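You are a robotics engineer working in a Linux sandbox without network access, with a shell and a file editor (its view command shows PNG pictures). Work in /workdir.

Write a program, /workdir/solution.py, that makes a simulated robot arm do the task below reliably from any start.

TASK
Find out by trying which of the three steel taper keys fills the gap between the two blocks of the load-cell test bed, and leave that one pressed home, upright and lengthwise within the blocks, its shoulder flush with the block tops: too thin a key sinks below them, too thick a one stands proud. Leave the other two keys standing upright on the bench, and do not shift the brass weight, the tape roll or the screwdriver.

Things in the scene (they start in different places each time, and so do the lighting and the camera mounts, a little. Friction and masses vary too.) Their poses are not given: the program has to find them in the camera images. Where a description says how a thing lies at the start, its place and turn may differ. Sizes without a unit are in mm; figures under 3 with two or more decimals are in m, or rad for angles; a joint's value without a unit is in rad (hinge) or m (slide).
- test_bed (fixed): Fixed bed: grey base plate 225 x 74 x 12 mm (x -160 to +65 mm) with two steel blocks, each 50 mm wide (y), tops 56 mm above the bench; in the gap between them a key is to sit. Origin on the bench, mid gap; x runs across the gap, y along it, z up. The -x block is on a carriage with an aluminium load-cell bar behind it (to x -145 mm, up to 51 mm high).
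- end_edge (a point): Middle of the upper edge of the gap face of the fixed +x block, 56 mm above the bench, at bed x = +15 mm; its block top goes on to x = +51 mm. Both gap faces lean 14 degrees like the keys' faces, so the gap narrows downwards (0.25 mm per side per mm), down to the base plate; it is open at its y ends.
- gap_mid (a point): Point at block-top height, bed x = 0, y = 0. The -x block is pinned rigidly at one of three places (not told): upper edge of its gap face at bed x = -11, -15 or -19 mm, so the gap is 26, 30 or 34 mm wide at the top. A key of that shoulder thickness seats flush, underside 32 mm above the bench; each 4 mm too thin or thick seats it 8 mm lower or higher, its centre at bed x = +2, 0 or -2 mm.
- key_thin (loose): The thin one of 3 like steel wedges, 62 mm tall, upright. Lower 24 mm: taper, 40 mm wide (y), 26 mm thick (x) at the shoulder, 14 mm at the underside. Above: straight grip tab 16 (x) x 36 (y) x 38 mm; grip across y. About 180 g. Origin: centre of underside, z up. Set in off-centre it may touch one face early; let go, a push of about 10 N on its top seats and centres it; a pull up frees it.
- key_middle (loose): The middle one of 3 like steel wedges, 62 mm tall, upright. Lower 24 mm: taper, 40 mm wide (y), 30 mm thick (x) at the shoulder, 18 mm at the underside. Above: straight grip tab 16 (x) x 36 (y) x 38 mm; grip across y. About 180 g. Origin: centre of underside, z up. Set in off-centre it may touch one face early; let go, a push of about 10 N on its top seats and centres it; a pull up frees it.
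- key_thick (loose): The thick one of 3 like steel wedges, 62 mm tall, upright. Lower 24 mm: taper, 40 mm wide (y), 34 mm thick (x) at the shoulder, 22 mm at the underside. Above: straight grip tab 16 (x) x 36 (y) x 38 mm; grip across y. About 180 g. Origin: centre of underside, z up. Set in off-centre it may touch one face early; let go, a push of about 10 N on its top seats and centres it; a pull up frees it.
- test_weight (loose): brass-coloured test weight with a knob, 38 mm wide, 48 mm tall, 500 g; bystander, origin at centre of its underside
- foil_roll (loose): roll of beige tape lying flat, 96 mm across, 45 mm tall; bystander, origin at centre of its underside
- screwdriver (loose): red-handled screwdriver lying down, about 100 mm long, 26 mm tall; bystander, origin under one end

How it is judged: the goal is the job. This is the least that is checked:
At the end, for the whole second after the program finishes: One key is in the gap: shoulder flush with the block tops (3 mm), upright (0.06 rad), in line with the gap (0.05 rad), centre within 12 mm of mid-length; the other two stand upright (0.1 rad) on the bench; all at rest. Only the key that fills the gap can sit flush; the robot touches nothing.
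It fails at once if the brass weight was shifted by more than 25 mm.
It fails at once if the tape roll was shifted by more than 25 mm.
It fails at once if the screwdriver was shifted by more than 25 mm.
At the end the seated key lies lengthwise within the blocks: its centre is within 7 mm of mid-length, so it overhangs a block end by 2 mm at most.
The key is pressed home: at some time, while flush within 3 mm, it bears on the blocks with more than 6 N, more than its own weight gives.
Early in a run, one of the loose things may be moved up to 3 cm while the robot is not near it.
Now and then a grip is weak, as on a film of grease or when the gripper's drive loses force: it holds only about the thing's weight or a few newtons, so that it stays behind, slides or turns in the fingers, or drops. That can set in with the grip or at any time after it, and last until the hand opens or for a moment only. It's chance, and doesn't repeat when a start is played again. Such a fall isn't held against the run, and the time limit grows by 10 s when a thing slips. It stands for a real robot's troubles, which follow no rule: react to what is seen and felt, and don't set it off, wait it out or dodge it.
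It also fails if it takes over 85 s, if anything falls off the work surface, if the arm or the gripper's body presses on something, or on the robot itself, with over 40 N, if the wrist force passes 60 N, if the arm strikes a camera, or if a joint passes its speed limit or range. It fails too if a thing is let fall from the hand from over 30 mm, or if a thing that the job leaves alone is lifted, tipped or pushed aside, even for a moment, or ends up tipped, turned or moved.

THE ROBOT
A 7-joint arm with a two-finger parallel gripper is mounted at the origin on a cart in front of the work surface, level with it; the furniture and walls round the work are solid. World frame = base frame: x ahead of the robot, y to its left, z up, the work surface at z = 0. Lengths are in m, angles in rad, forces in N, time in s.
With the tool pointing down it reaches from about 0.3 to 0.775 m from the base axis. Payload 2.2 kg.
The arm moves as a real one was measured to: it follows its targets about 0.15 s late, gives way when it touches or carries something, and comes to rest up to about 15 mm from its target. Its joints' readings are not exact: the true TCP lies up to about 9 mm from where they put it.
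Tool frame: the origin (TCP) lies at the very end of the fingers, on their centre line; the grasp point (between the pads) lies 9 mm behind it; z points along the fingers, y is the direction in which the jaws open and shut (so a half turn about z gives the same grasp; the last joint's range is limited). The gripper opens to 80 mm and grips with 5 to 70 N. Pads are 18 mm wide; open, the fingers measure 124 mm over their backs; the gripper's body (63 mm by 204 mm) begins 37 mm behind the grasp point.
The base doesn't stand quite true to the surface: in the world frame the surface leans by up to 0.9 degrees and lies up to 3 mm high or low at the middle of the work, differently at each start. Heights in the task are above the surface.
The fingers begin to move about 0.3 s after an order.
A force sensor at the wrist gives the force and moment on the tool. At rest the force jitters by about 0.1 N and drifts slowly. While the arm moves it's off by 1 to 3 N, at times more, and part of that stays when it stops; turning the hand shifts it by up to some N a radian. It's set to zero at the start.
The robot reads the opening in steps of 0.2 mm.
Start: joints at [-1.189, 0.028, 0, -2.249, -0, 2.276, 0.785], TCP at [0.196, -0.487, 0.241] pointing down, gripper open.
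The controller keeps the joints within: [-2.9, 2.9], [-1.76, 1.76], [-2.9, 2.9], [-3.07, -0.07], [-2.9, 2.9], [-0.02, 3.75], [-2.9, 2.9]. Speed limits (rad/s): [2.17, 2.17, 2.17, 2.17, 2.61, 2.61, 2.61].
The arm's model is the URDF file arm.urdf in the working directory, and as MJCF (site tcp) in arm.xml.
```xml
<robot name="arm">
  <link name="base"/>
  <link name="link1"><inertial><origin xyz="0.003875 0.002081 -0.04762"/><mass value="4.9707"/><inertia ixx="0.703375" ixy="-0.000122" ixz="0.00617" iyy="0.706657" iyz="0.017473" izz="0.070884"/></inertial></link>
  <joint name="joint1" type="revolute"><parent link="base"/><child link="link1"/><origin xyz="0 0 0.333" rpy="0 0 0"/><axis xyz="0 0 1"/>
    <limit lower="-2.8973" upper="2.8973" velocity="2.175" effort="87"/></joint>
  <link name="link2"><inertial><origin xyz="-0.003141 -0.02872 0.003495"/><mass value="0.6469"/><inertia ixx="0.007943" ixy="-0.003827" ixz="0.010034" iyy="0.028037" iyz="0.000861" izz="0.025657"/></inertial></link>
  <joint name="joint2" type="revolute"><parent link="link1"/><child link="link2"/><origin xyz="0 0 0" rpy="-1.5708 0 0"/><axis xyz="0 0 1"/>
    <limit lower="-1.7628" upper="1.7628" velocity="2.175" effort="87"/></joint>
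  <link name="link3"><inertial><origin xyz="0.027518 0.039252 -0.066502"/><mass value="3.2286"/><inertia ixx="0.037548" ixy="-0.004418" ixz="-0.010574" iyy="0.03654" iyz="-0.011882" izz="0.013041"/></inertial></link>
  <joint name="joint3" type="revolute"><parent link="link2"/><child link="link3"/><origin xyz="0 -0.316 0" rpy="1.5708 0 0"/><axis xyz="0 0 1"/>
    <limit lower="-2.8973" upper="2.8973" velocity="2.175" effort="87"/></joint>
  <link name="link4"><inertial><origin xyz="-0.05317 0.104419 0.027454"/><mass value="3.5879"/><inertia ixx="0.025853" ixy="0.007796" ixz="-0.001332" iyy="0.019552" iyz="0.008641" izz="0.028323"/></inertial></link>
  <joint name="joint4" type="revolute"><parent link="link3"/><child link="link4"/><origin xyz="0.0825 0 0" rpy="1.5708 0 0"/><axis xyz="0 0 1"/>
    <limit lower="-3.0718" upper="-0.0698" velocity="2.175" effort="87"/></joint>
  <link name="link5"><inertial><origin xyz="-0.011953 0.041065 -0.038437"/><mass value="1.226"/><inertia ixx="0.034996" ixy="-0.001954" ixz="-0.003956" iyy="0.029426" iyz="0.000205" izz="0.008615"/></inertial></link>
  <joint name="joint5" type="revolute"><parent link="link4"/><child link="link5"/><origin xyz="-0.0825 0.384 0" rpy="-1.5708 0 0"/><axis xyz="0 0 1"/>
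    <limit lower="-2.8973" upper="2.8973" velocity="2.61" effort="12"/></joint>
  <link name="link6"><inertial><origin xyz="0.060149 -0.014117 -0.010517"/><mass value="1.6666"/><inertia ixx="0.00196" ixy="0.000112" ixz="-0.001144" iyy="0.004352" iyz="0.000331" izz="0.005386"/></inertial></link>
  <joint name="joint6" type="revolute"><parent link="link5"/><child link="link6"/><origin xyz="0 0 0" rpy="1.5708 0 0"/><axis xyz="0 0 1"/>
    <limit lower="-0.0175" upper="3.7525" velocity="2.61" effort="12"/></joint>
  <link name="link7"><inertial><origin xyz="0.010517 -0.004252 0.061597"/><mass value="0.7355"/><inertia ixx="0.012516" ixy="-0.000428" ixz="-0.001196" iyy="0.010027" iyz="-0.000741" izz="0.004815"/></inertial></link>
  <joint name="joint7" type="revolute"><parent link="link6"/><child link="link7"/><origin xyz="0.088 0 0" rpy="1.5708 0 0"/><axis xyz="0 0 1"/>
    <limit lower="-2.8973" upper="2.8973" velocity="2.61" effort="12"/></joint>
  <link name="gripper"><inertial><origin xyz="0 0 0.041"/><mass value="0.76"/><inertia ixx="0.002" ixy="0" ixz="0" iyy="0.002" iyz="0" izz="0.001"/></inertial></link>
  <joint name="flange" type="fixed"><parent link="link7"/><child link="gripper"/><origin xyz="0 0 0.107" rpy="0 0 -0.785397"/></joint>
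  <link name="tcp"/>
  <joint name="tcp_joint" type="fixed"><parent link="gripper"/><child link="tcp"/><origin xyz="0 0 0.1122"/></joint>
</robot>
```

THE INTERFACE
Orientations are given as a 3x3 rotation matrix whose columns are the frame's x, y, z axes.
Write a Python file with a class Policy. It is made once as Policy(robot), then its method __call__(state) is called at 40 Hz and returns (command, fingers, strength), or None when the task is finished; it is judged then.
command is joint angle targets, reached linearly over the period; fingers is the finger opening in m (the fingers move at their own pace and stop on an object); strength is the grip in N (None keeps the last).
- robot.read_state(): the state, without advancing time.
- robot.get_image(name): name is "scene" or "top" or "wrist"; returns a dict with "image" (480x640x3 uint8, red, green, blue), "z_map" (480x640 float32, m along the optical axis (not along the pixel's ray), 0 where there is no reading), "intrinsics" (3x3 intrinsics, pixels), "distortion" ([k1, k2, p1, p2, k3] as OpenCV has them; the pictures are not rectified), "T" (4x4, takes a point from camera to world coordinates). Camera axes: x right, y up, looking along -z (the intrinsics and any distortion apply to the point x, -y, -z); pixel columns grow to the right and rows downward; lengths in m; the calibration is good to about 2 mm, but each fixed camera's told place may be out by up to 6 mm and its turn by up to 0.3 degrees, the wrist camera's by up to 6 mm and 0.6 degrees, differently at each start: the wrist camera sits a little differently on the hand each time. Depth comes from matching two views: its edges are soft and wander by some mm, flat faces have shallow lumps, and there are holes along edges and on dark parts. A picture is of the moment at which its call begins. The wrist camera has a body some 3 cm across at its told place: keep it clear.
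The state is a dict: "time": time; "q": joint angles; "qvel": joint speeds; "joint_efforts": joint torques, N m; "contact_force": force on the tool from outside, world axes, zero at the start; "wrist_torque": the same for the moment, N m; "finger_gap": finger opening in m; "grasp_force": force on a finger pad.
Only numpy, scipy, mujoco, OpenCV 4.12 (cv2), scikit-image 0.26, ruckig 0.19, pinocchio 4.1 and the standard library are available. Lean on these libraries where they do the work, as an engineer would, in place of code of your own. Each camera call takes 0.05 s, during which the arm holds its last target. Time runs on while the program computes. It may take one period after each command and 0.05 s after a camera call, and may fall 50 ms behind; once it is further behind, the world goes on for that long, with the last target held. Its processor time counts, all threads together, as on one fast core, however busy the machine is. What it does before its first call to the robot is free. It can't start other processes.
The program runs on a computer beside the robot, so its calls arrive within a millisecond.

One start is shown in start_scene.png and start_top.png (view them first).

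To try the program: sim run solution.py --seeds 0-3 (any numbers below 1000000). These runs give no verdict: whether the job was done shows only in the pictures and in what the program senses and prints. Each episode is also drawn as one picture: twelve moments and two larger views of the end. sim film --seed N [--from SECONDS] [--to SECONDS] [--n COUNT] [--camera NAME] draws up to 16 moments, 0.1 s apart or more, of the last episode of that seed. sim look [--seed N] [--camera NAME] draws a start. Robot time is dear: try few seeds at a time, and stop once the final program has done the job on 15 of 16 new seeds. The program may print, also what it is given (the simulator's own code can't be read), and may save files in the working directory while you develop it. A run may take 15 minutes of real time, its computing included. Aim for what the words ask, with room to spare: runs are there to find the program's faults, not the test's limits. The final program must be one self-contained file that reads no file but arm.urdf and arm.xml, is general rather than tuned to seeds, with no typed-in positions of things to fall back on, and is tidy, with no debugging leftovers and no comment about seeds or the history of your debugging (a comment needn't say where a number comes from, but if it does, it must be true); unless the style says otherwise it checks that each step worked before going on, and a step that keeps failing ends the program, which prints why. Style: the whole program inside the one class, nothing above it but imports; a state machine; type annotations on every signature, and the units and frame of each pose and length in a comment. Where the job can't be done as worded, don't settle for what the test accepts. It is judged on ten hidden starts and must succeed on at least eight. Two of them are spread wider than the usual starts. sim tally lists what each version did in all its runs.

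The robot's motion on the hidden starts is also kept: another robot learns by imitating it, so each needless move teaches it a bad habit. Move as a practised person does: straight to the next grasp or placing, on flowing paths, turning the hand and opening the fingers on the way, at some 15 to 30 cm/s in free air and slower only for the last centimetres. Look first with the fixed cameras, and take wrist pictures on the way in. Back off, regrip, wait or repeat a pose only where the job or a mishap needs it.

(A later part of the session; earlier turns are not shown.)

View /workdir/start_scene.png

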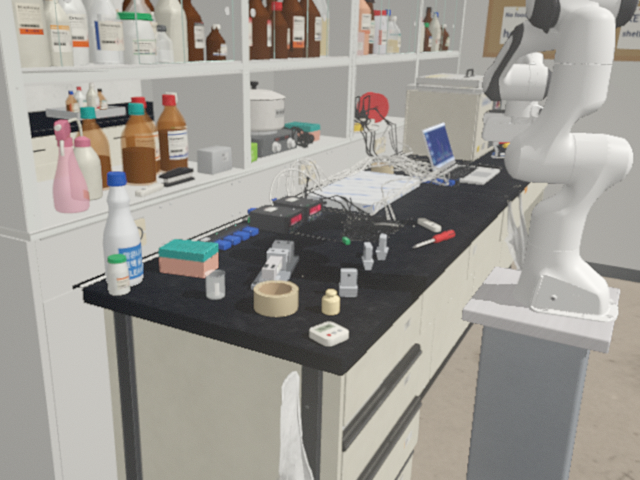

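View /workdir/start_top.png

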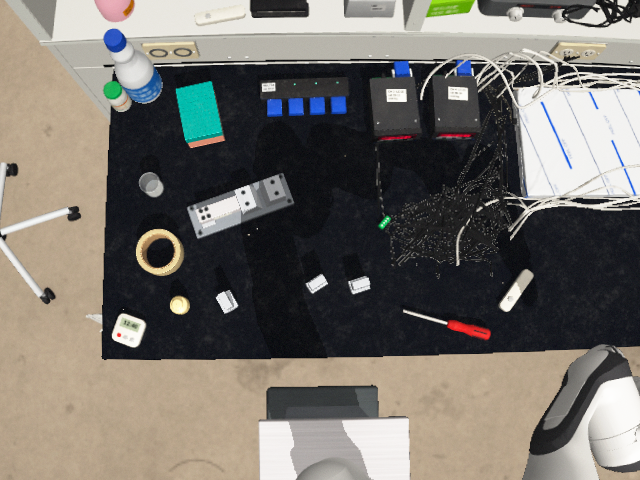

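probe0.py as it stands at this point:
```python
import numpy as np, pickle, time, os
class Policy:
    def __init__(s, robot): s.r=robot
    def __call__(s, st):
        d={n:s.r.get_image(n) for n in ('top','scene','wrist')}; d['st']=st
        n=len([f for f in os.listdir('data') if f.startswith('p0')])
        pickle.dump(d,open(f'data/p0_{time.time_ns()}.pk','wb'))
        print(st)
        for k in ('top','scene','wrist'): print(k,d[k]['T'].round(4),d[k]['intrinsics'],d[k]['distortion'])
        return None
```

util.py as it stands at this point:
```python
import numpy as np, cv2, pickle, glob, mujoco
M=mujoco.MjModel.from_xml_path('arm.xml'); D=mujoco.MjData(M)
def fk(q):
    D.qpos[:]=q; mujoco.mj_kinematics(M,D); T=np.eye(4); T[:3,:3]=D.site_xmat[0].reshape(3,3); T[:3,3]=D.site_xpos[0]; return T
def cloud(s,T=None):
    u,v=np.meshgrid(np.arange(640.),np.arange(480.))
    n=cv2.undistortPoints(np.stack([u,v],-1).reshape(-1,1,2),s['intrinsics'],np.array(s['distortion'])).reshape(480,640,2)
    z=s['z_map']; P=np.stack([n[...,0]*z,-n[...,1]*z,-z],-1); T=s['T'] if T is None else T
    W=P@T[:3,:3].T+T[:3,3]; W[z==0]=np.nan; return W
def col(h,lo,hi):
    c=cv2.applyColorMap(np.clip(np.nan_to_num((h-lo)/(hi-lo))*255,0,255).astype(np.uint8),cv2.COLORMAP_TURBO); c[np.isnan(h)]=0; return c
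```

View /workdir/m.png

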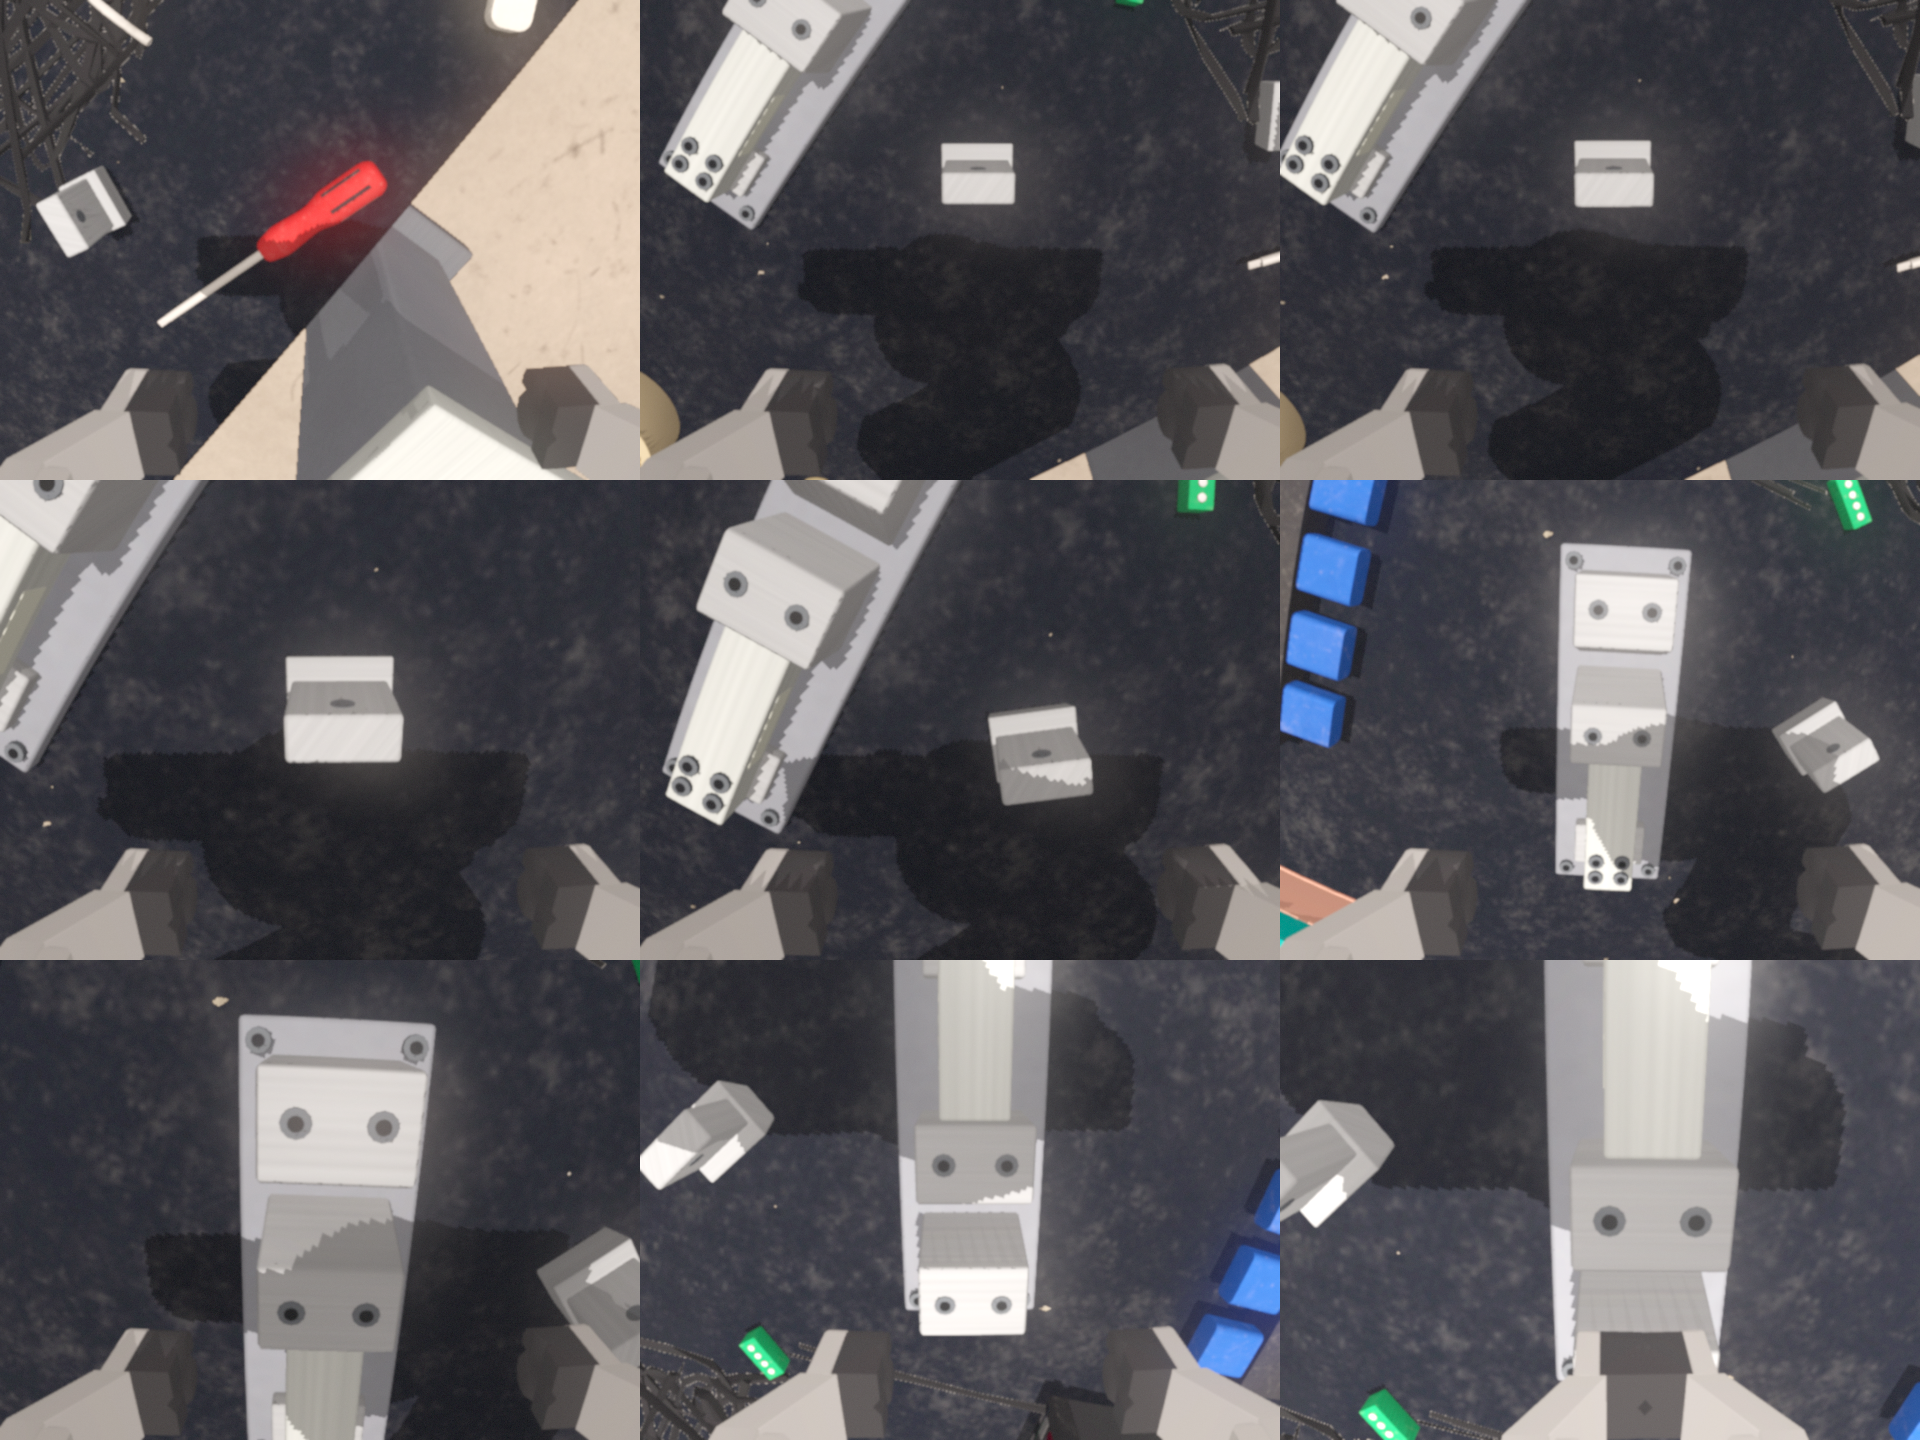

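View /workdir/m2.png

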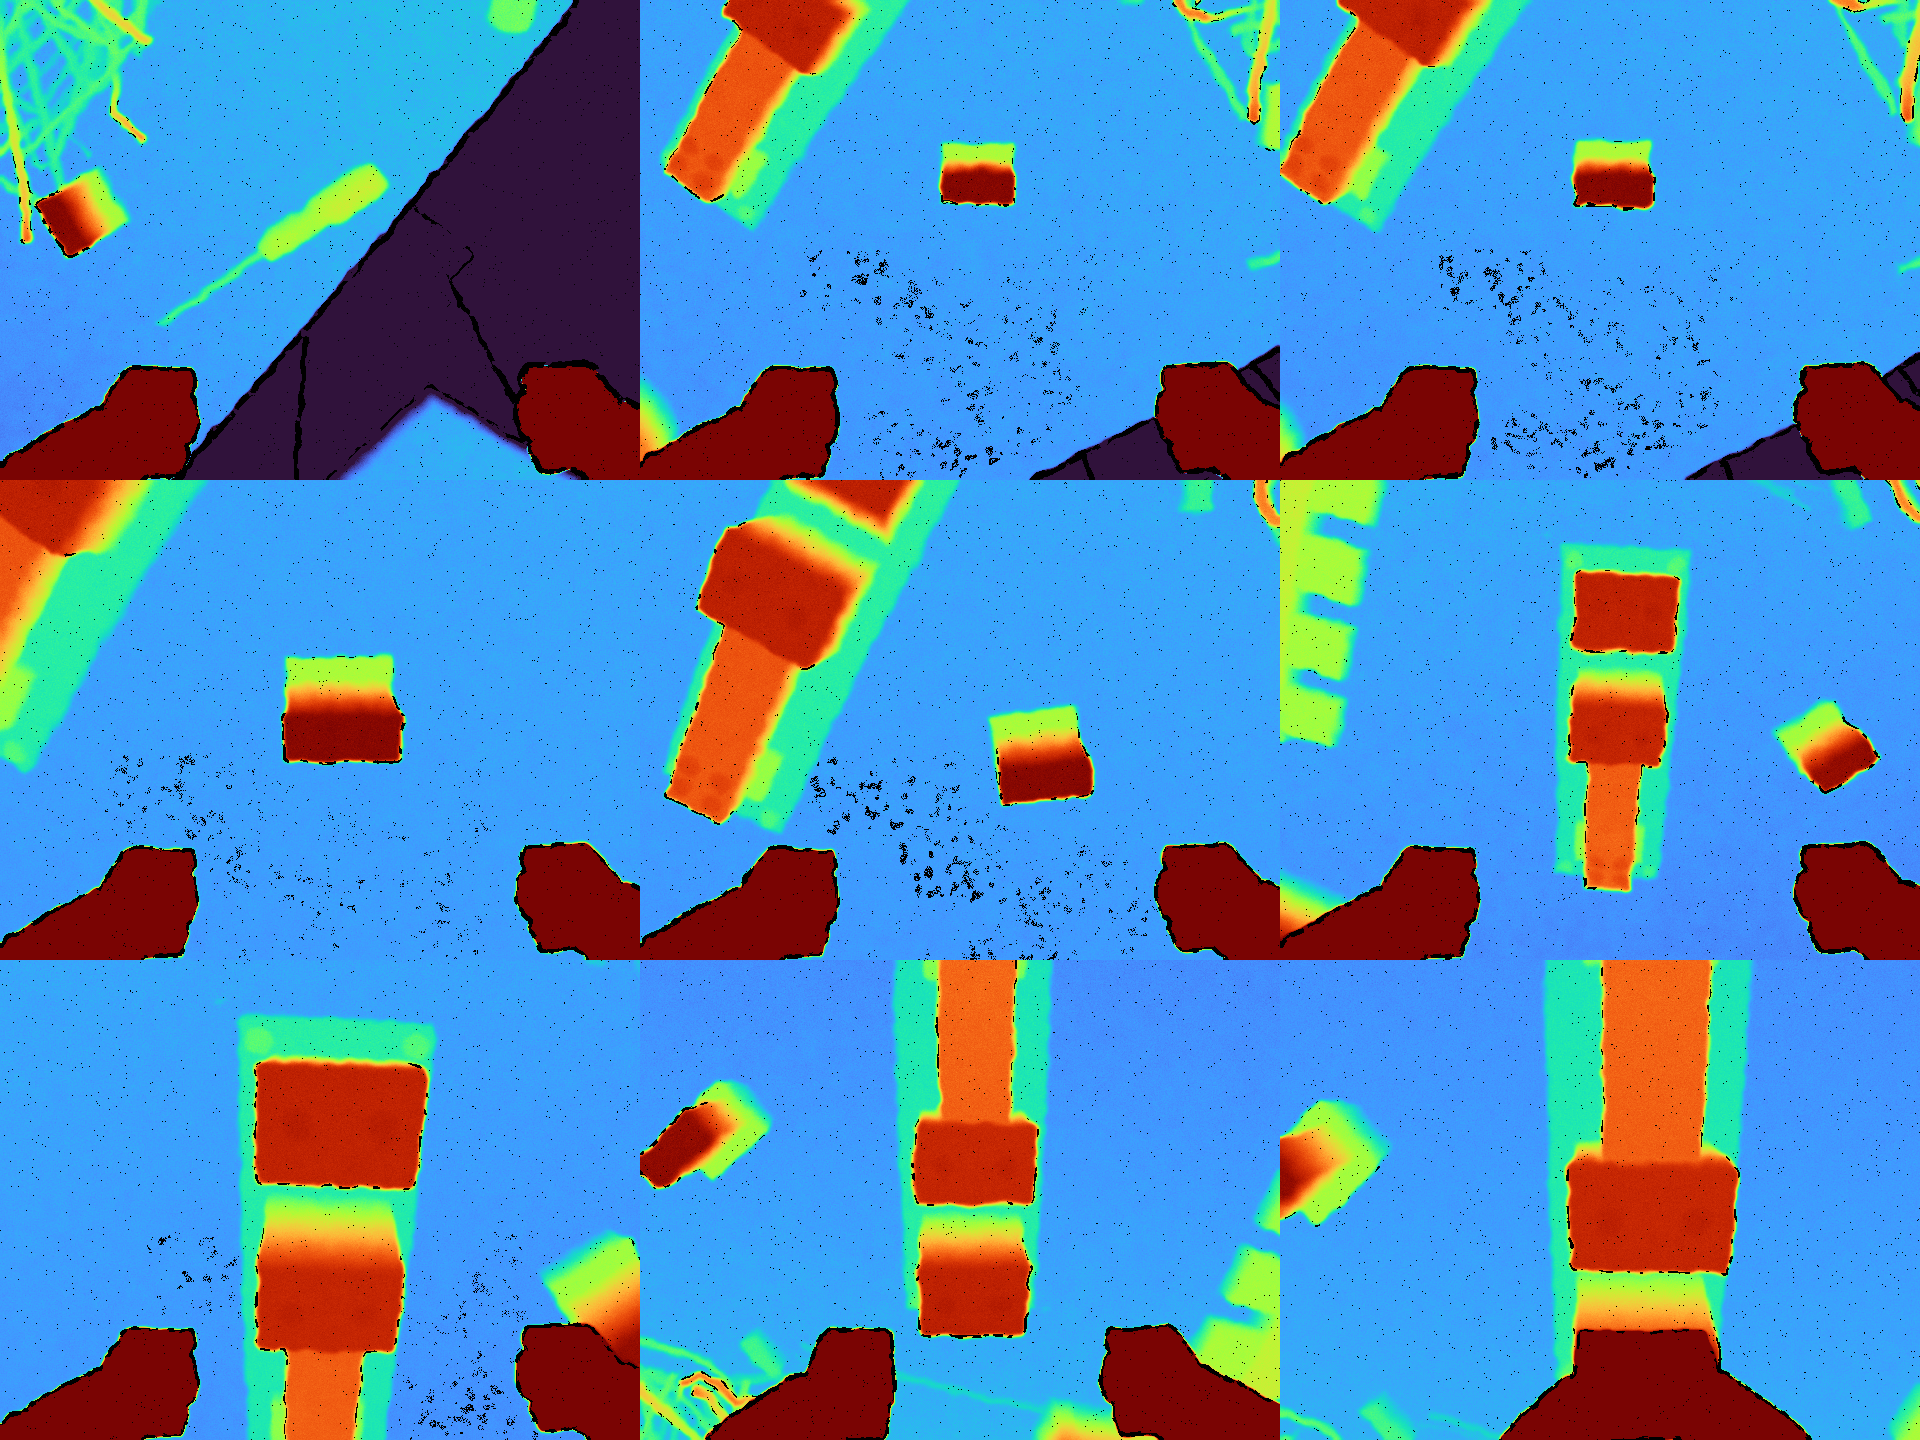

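```bash
cd /workdir; mkdir -p old; mv data/p0* old/; for s in 1 2 3; do :; done; sim run probe0.py --seeds 4-15 | grep -c ran; mv old/* data/
cat > a.py <<'E'
from util import *
np.set_printoptions(precision=2,suppress=True,linewidth=200)
L,P=pickle.load(open('data/p1.pk','rb'))
def scat(xy,c,lo,hi,s=5):
    im=np.zeros((int((hi[1]-lo[1])*s),int((hi[0]-lo[0])*s),3),np.uint8)+40
    for g in range(-200,200,10):
        if lo[0]<g<hi[0]: im[:,int((g-lo[0])*s)]=70 if g else 160
        if lo[1]<g<hi[1]: im[int((hi[1]-g)*s)]=70 if g else 160
    u=((xy[:,0]-lo[0])*s).astype(int); v=((hi[1]-xy[:,1])*s).astype(int); k=(u>=0)&(v>=0)&(u<im.shape[1]-1)&(v<im.shape[0]-1)
    for a in (0,1):
        for b in (0,1): im[v[k]+a,u[k]+b]=c[k]
    return im
out=[]
for i in (6,8):
    W=cloud(P[i]).reshape(-1,3); C=P[i]['image'].reshape(-1,3)[:,::-1]; ok=np.isfinite(W[:,0]); W=W[ok];C=C[ok]
    b=W[abs(W[:,2])<.012]
    for _ in range(4):
        c=np.linalg.lstsq(np.c_[b[:,:2],np.ones(len(b))],b[:,2],rcond=None)[0]; r=b[:,2]-np.c_[b[:,:2],np.ones(len(b))]@c; b=b[abs(r)<2.5*r.std()]
    print(c*1000,r.std()*1000)
    n=np.r_[-c[:2],1]; n/=np.linalg.norm(n); x=np.cross([0,1,0],n); x/=np.linalg.norm(x); W=(W-[0,0,c[2]])@np.c_[x,np.cross(n,x),n]*1000
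    t=W[(abs(W[:,2]-54)<7)&(W[:,0]>590)&(W[:,0]<710)]; (cx,cy),(w,h),a=cv2.minAreaRect(t[:,:2].astype('f4')); print(cx,cy,w,h,a)
    e=np.linalg.svd(t[:,:2]-t[:,:2].mean(0),full_matrices=False)[2][0]; e=e*-np.sign(e[1]); f=np.array([-e[1],e[0]])
    X=np.c_[W[:,:2]@e,W[:,:2]@f,W[:,2]]; tt=X[(abs(W[:,2]-56)<3)&(W[:,0]>590)&(W[:,0]<710)]; X[:,0]-=np.percentile(tt[:,0],99.7)-51; X[:,1]-=np.median(tt[:,1])
    o=np.argsort(X[:,2]); X=X[o];C=C[o]; k=X[:,2]<70
    out.append(scat(X[k,:2],C[k],(-170,-45),(75,45))); k=abs(X[:,1])<10; out.append(scat(X[k][:,[0,2]],C[k],(-170,-5),(75,65)))
cv2.imwrite('m.png',np.vstack(out))
out=[]
for f in sorted(glob.glob('data/p0*')):
    d=pickle.load(open(f,'rb')); X=cloud(d['wrist'],np.linalg.inv(fk(d['st']['q']))@d['wrist']['T']).reshape(-1,3)*1000; C=d['wrist']['image'].reshape(-1,3)[:,::-1]; k=X[:,2]<20; X=X[k];C=C[k]
    C=np.clip(C*1.5+60,0,255)
    if len(out)<4: out.append(np.hstack([scat(X[:,[1,2]],C,(-75,-45),(75,15),6),scat(X[:,[0,2]],C,(-25,-45),(25,15),6)]))
    r=[]
    for s in (-1,1):
        F=X[X[:,1]*s>0]; zt=np.percentile(F[:,2],99); G=F[(F[:,2]>zt-14)&(F[:,2]<zt-4)]; r+=[zt,np.percentile(G[:,0],70),np.percentile(G[:,1]*s,3)*s,np.percentile(G[:,1]*s,97)*s]
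    print(np.array(r))
cv2.imwrite('m2.png',np.vstack(out))
E
python a.py
```

View /workdir/m.png

View /workdir/m2.png

```text
12
[ 6.17 -8.1   2.6 ] 0.6835579820153621
665.7975463867188 93.10686492919922 95.47530364990234 271.42315673828125 5.102611541748047
[  3.89 -16.55   4.08] 0.6533137418848558
657.4788818359375 3.6430816650390625 223.5387420654297 101.07402038574219 85.35828399658203
[  4.65   4.51 -38.73 -55.6    4.31   3.82  41.32  58.75]
[ -0.38   9.76 -38.9  -55.39   3.8    7.58  40.55  58.74]
[  2.29   6.68 -43.15 -62.1    3.17   6.37  36.56  53.54]
[  2.79  13.15 -37.95 -55.52   6.81  11.29  41.65  59.03]
[ -2.33   9.34 -37.66 -54.18   5.06   4.09  42.37  64.26]
[  5.43   9.63 -39.42 -56.67   7.1    9.64  40.74  56.31]
[  1.11   8.87 -41.27 -59.91   3.05   9.09  38.62  55.84]
[  5.8    5.09 -42.97 -62.41   7.47   4.57  36.62  54.33]
[  3.66   8.67 -37.05 -61.18   4.79   6.87  42.72  62.5 ]
[  4.04   7.75 -41.48 -59.39   2.58   6.65  37.91  54.09]
[  4.8    3.92 -38.06 -55.95   7.31   2.39  42.04  61.28]
[ -1.03  11.46 -39.43 -56.36   6.75   5.11  40.43  68.41]
[  2.49   6.59 -37.7  -54.4    5.87   3.59  41.84  62.55]
[  2.04   8.51 -36.32 -57.83   1.88   7.86  42.78  58.36]
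[  2.73   9.48 -44.42 -68.3    4.35   6.95  34.94  60.08]
```

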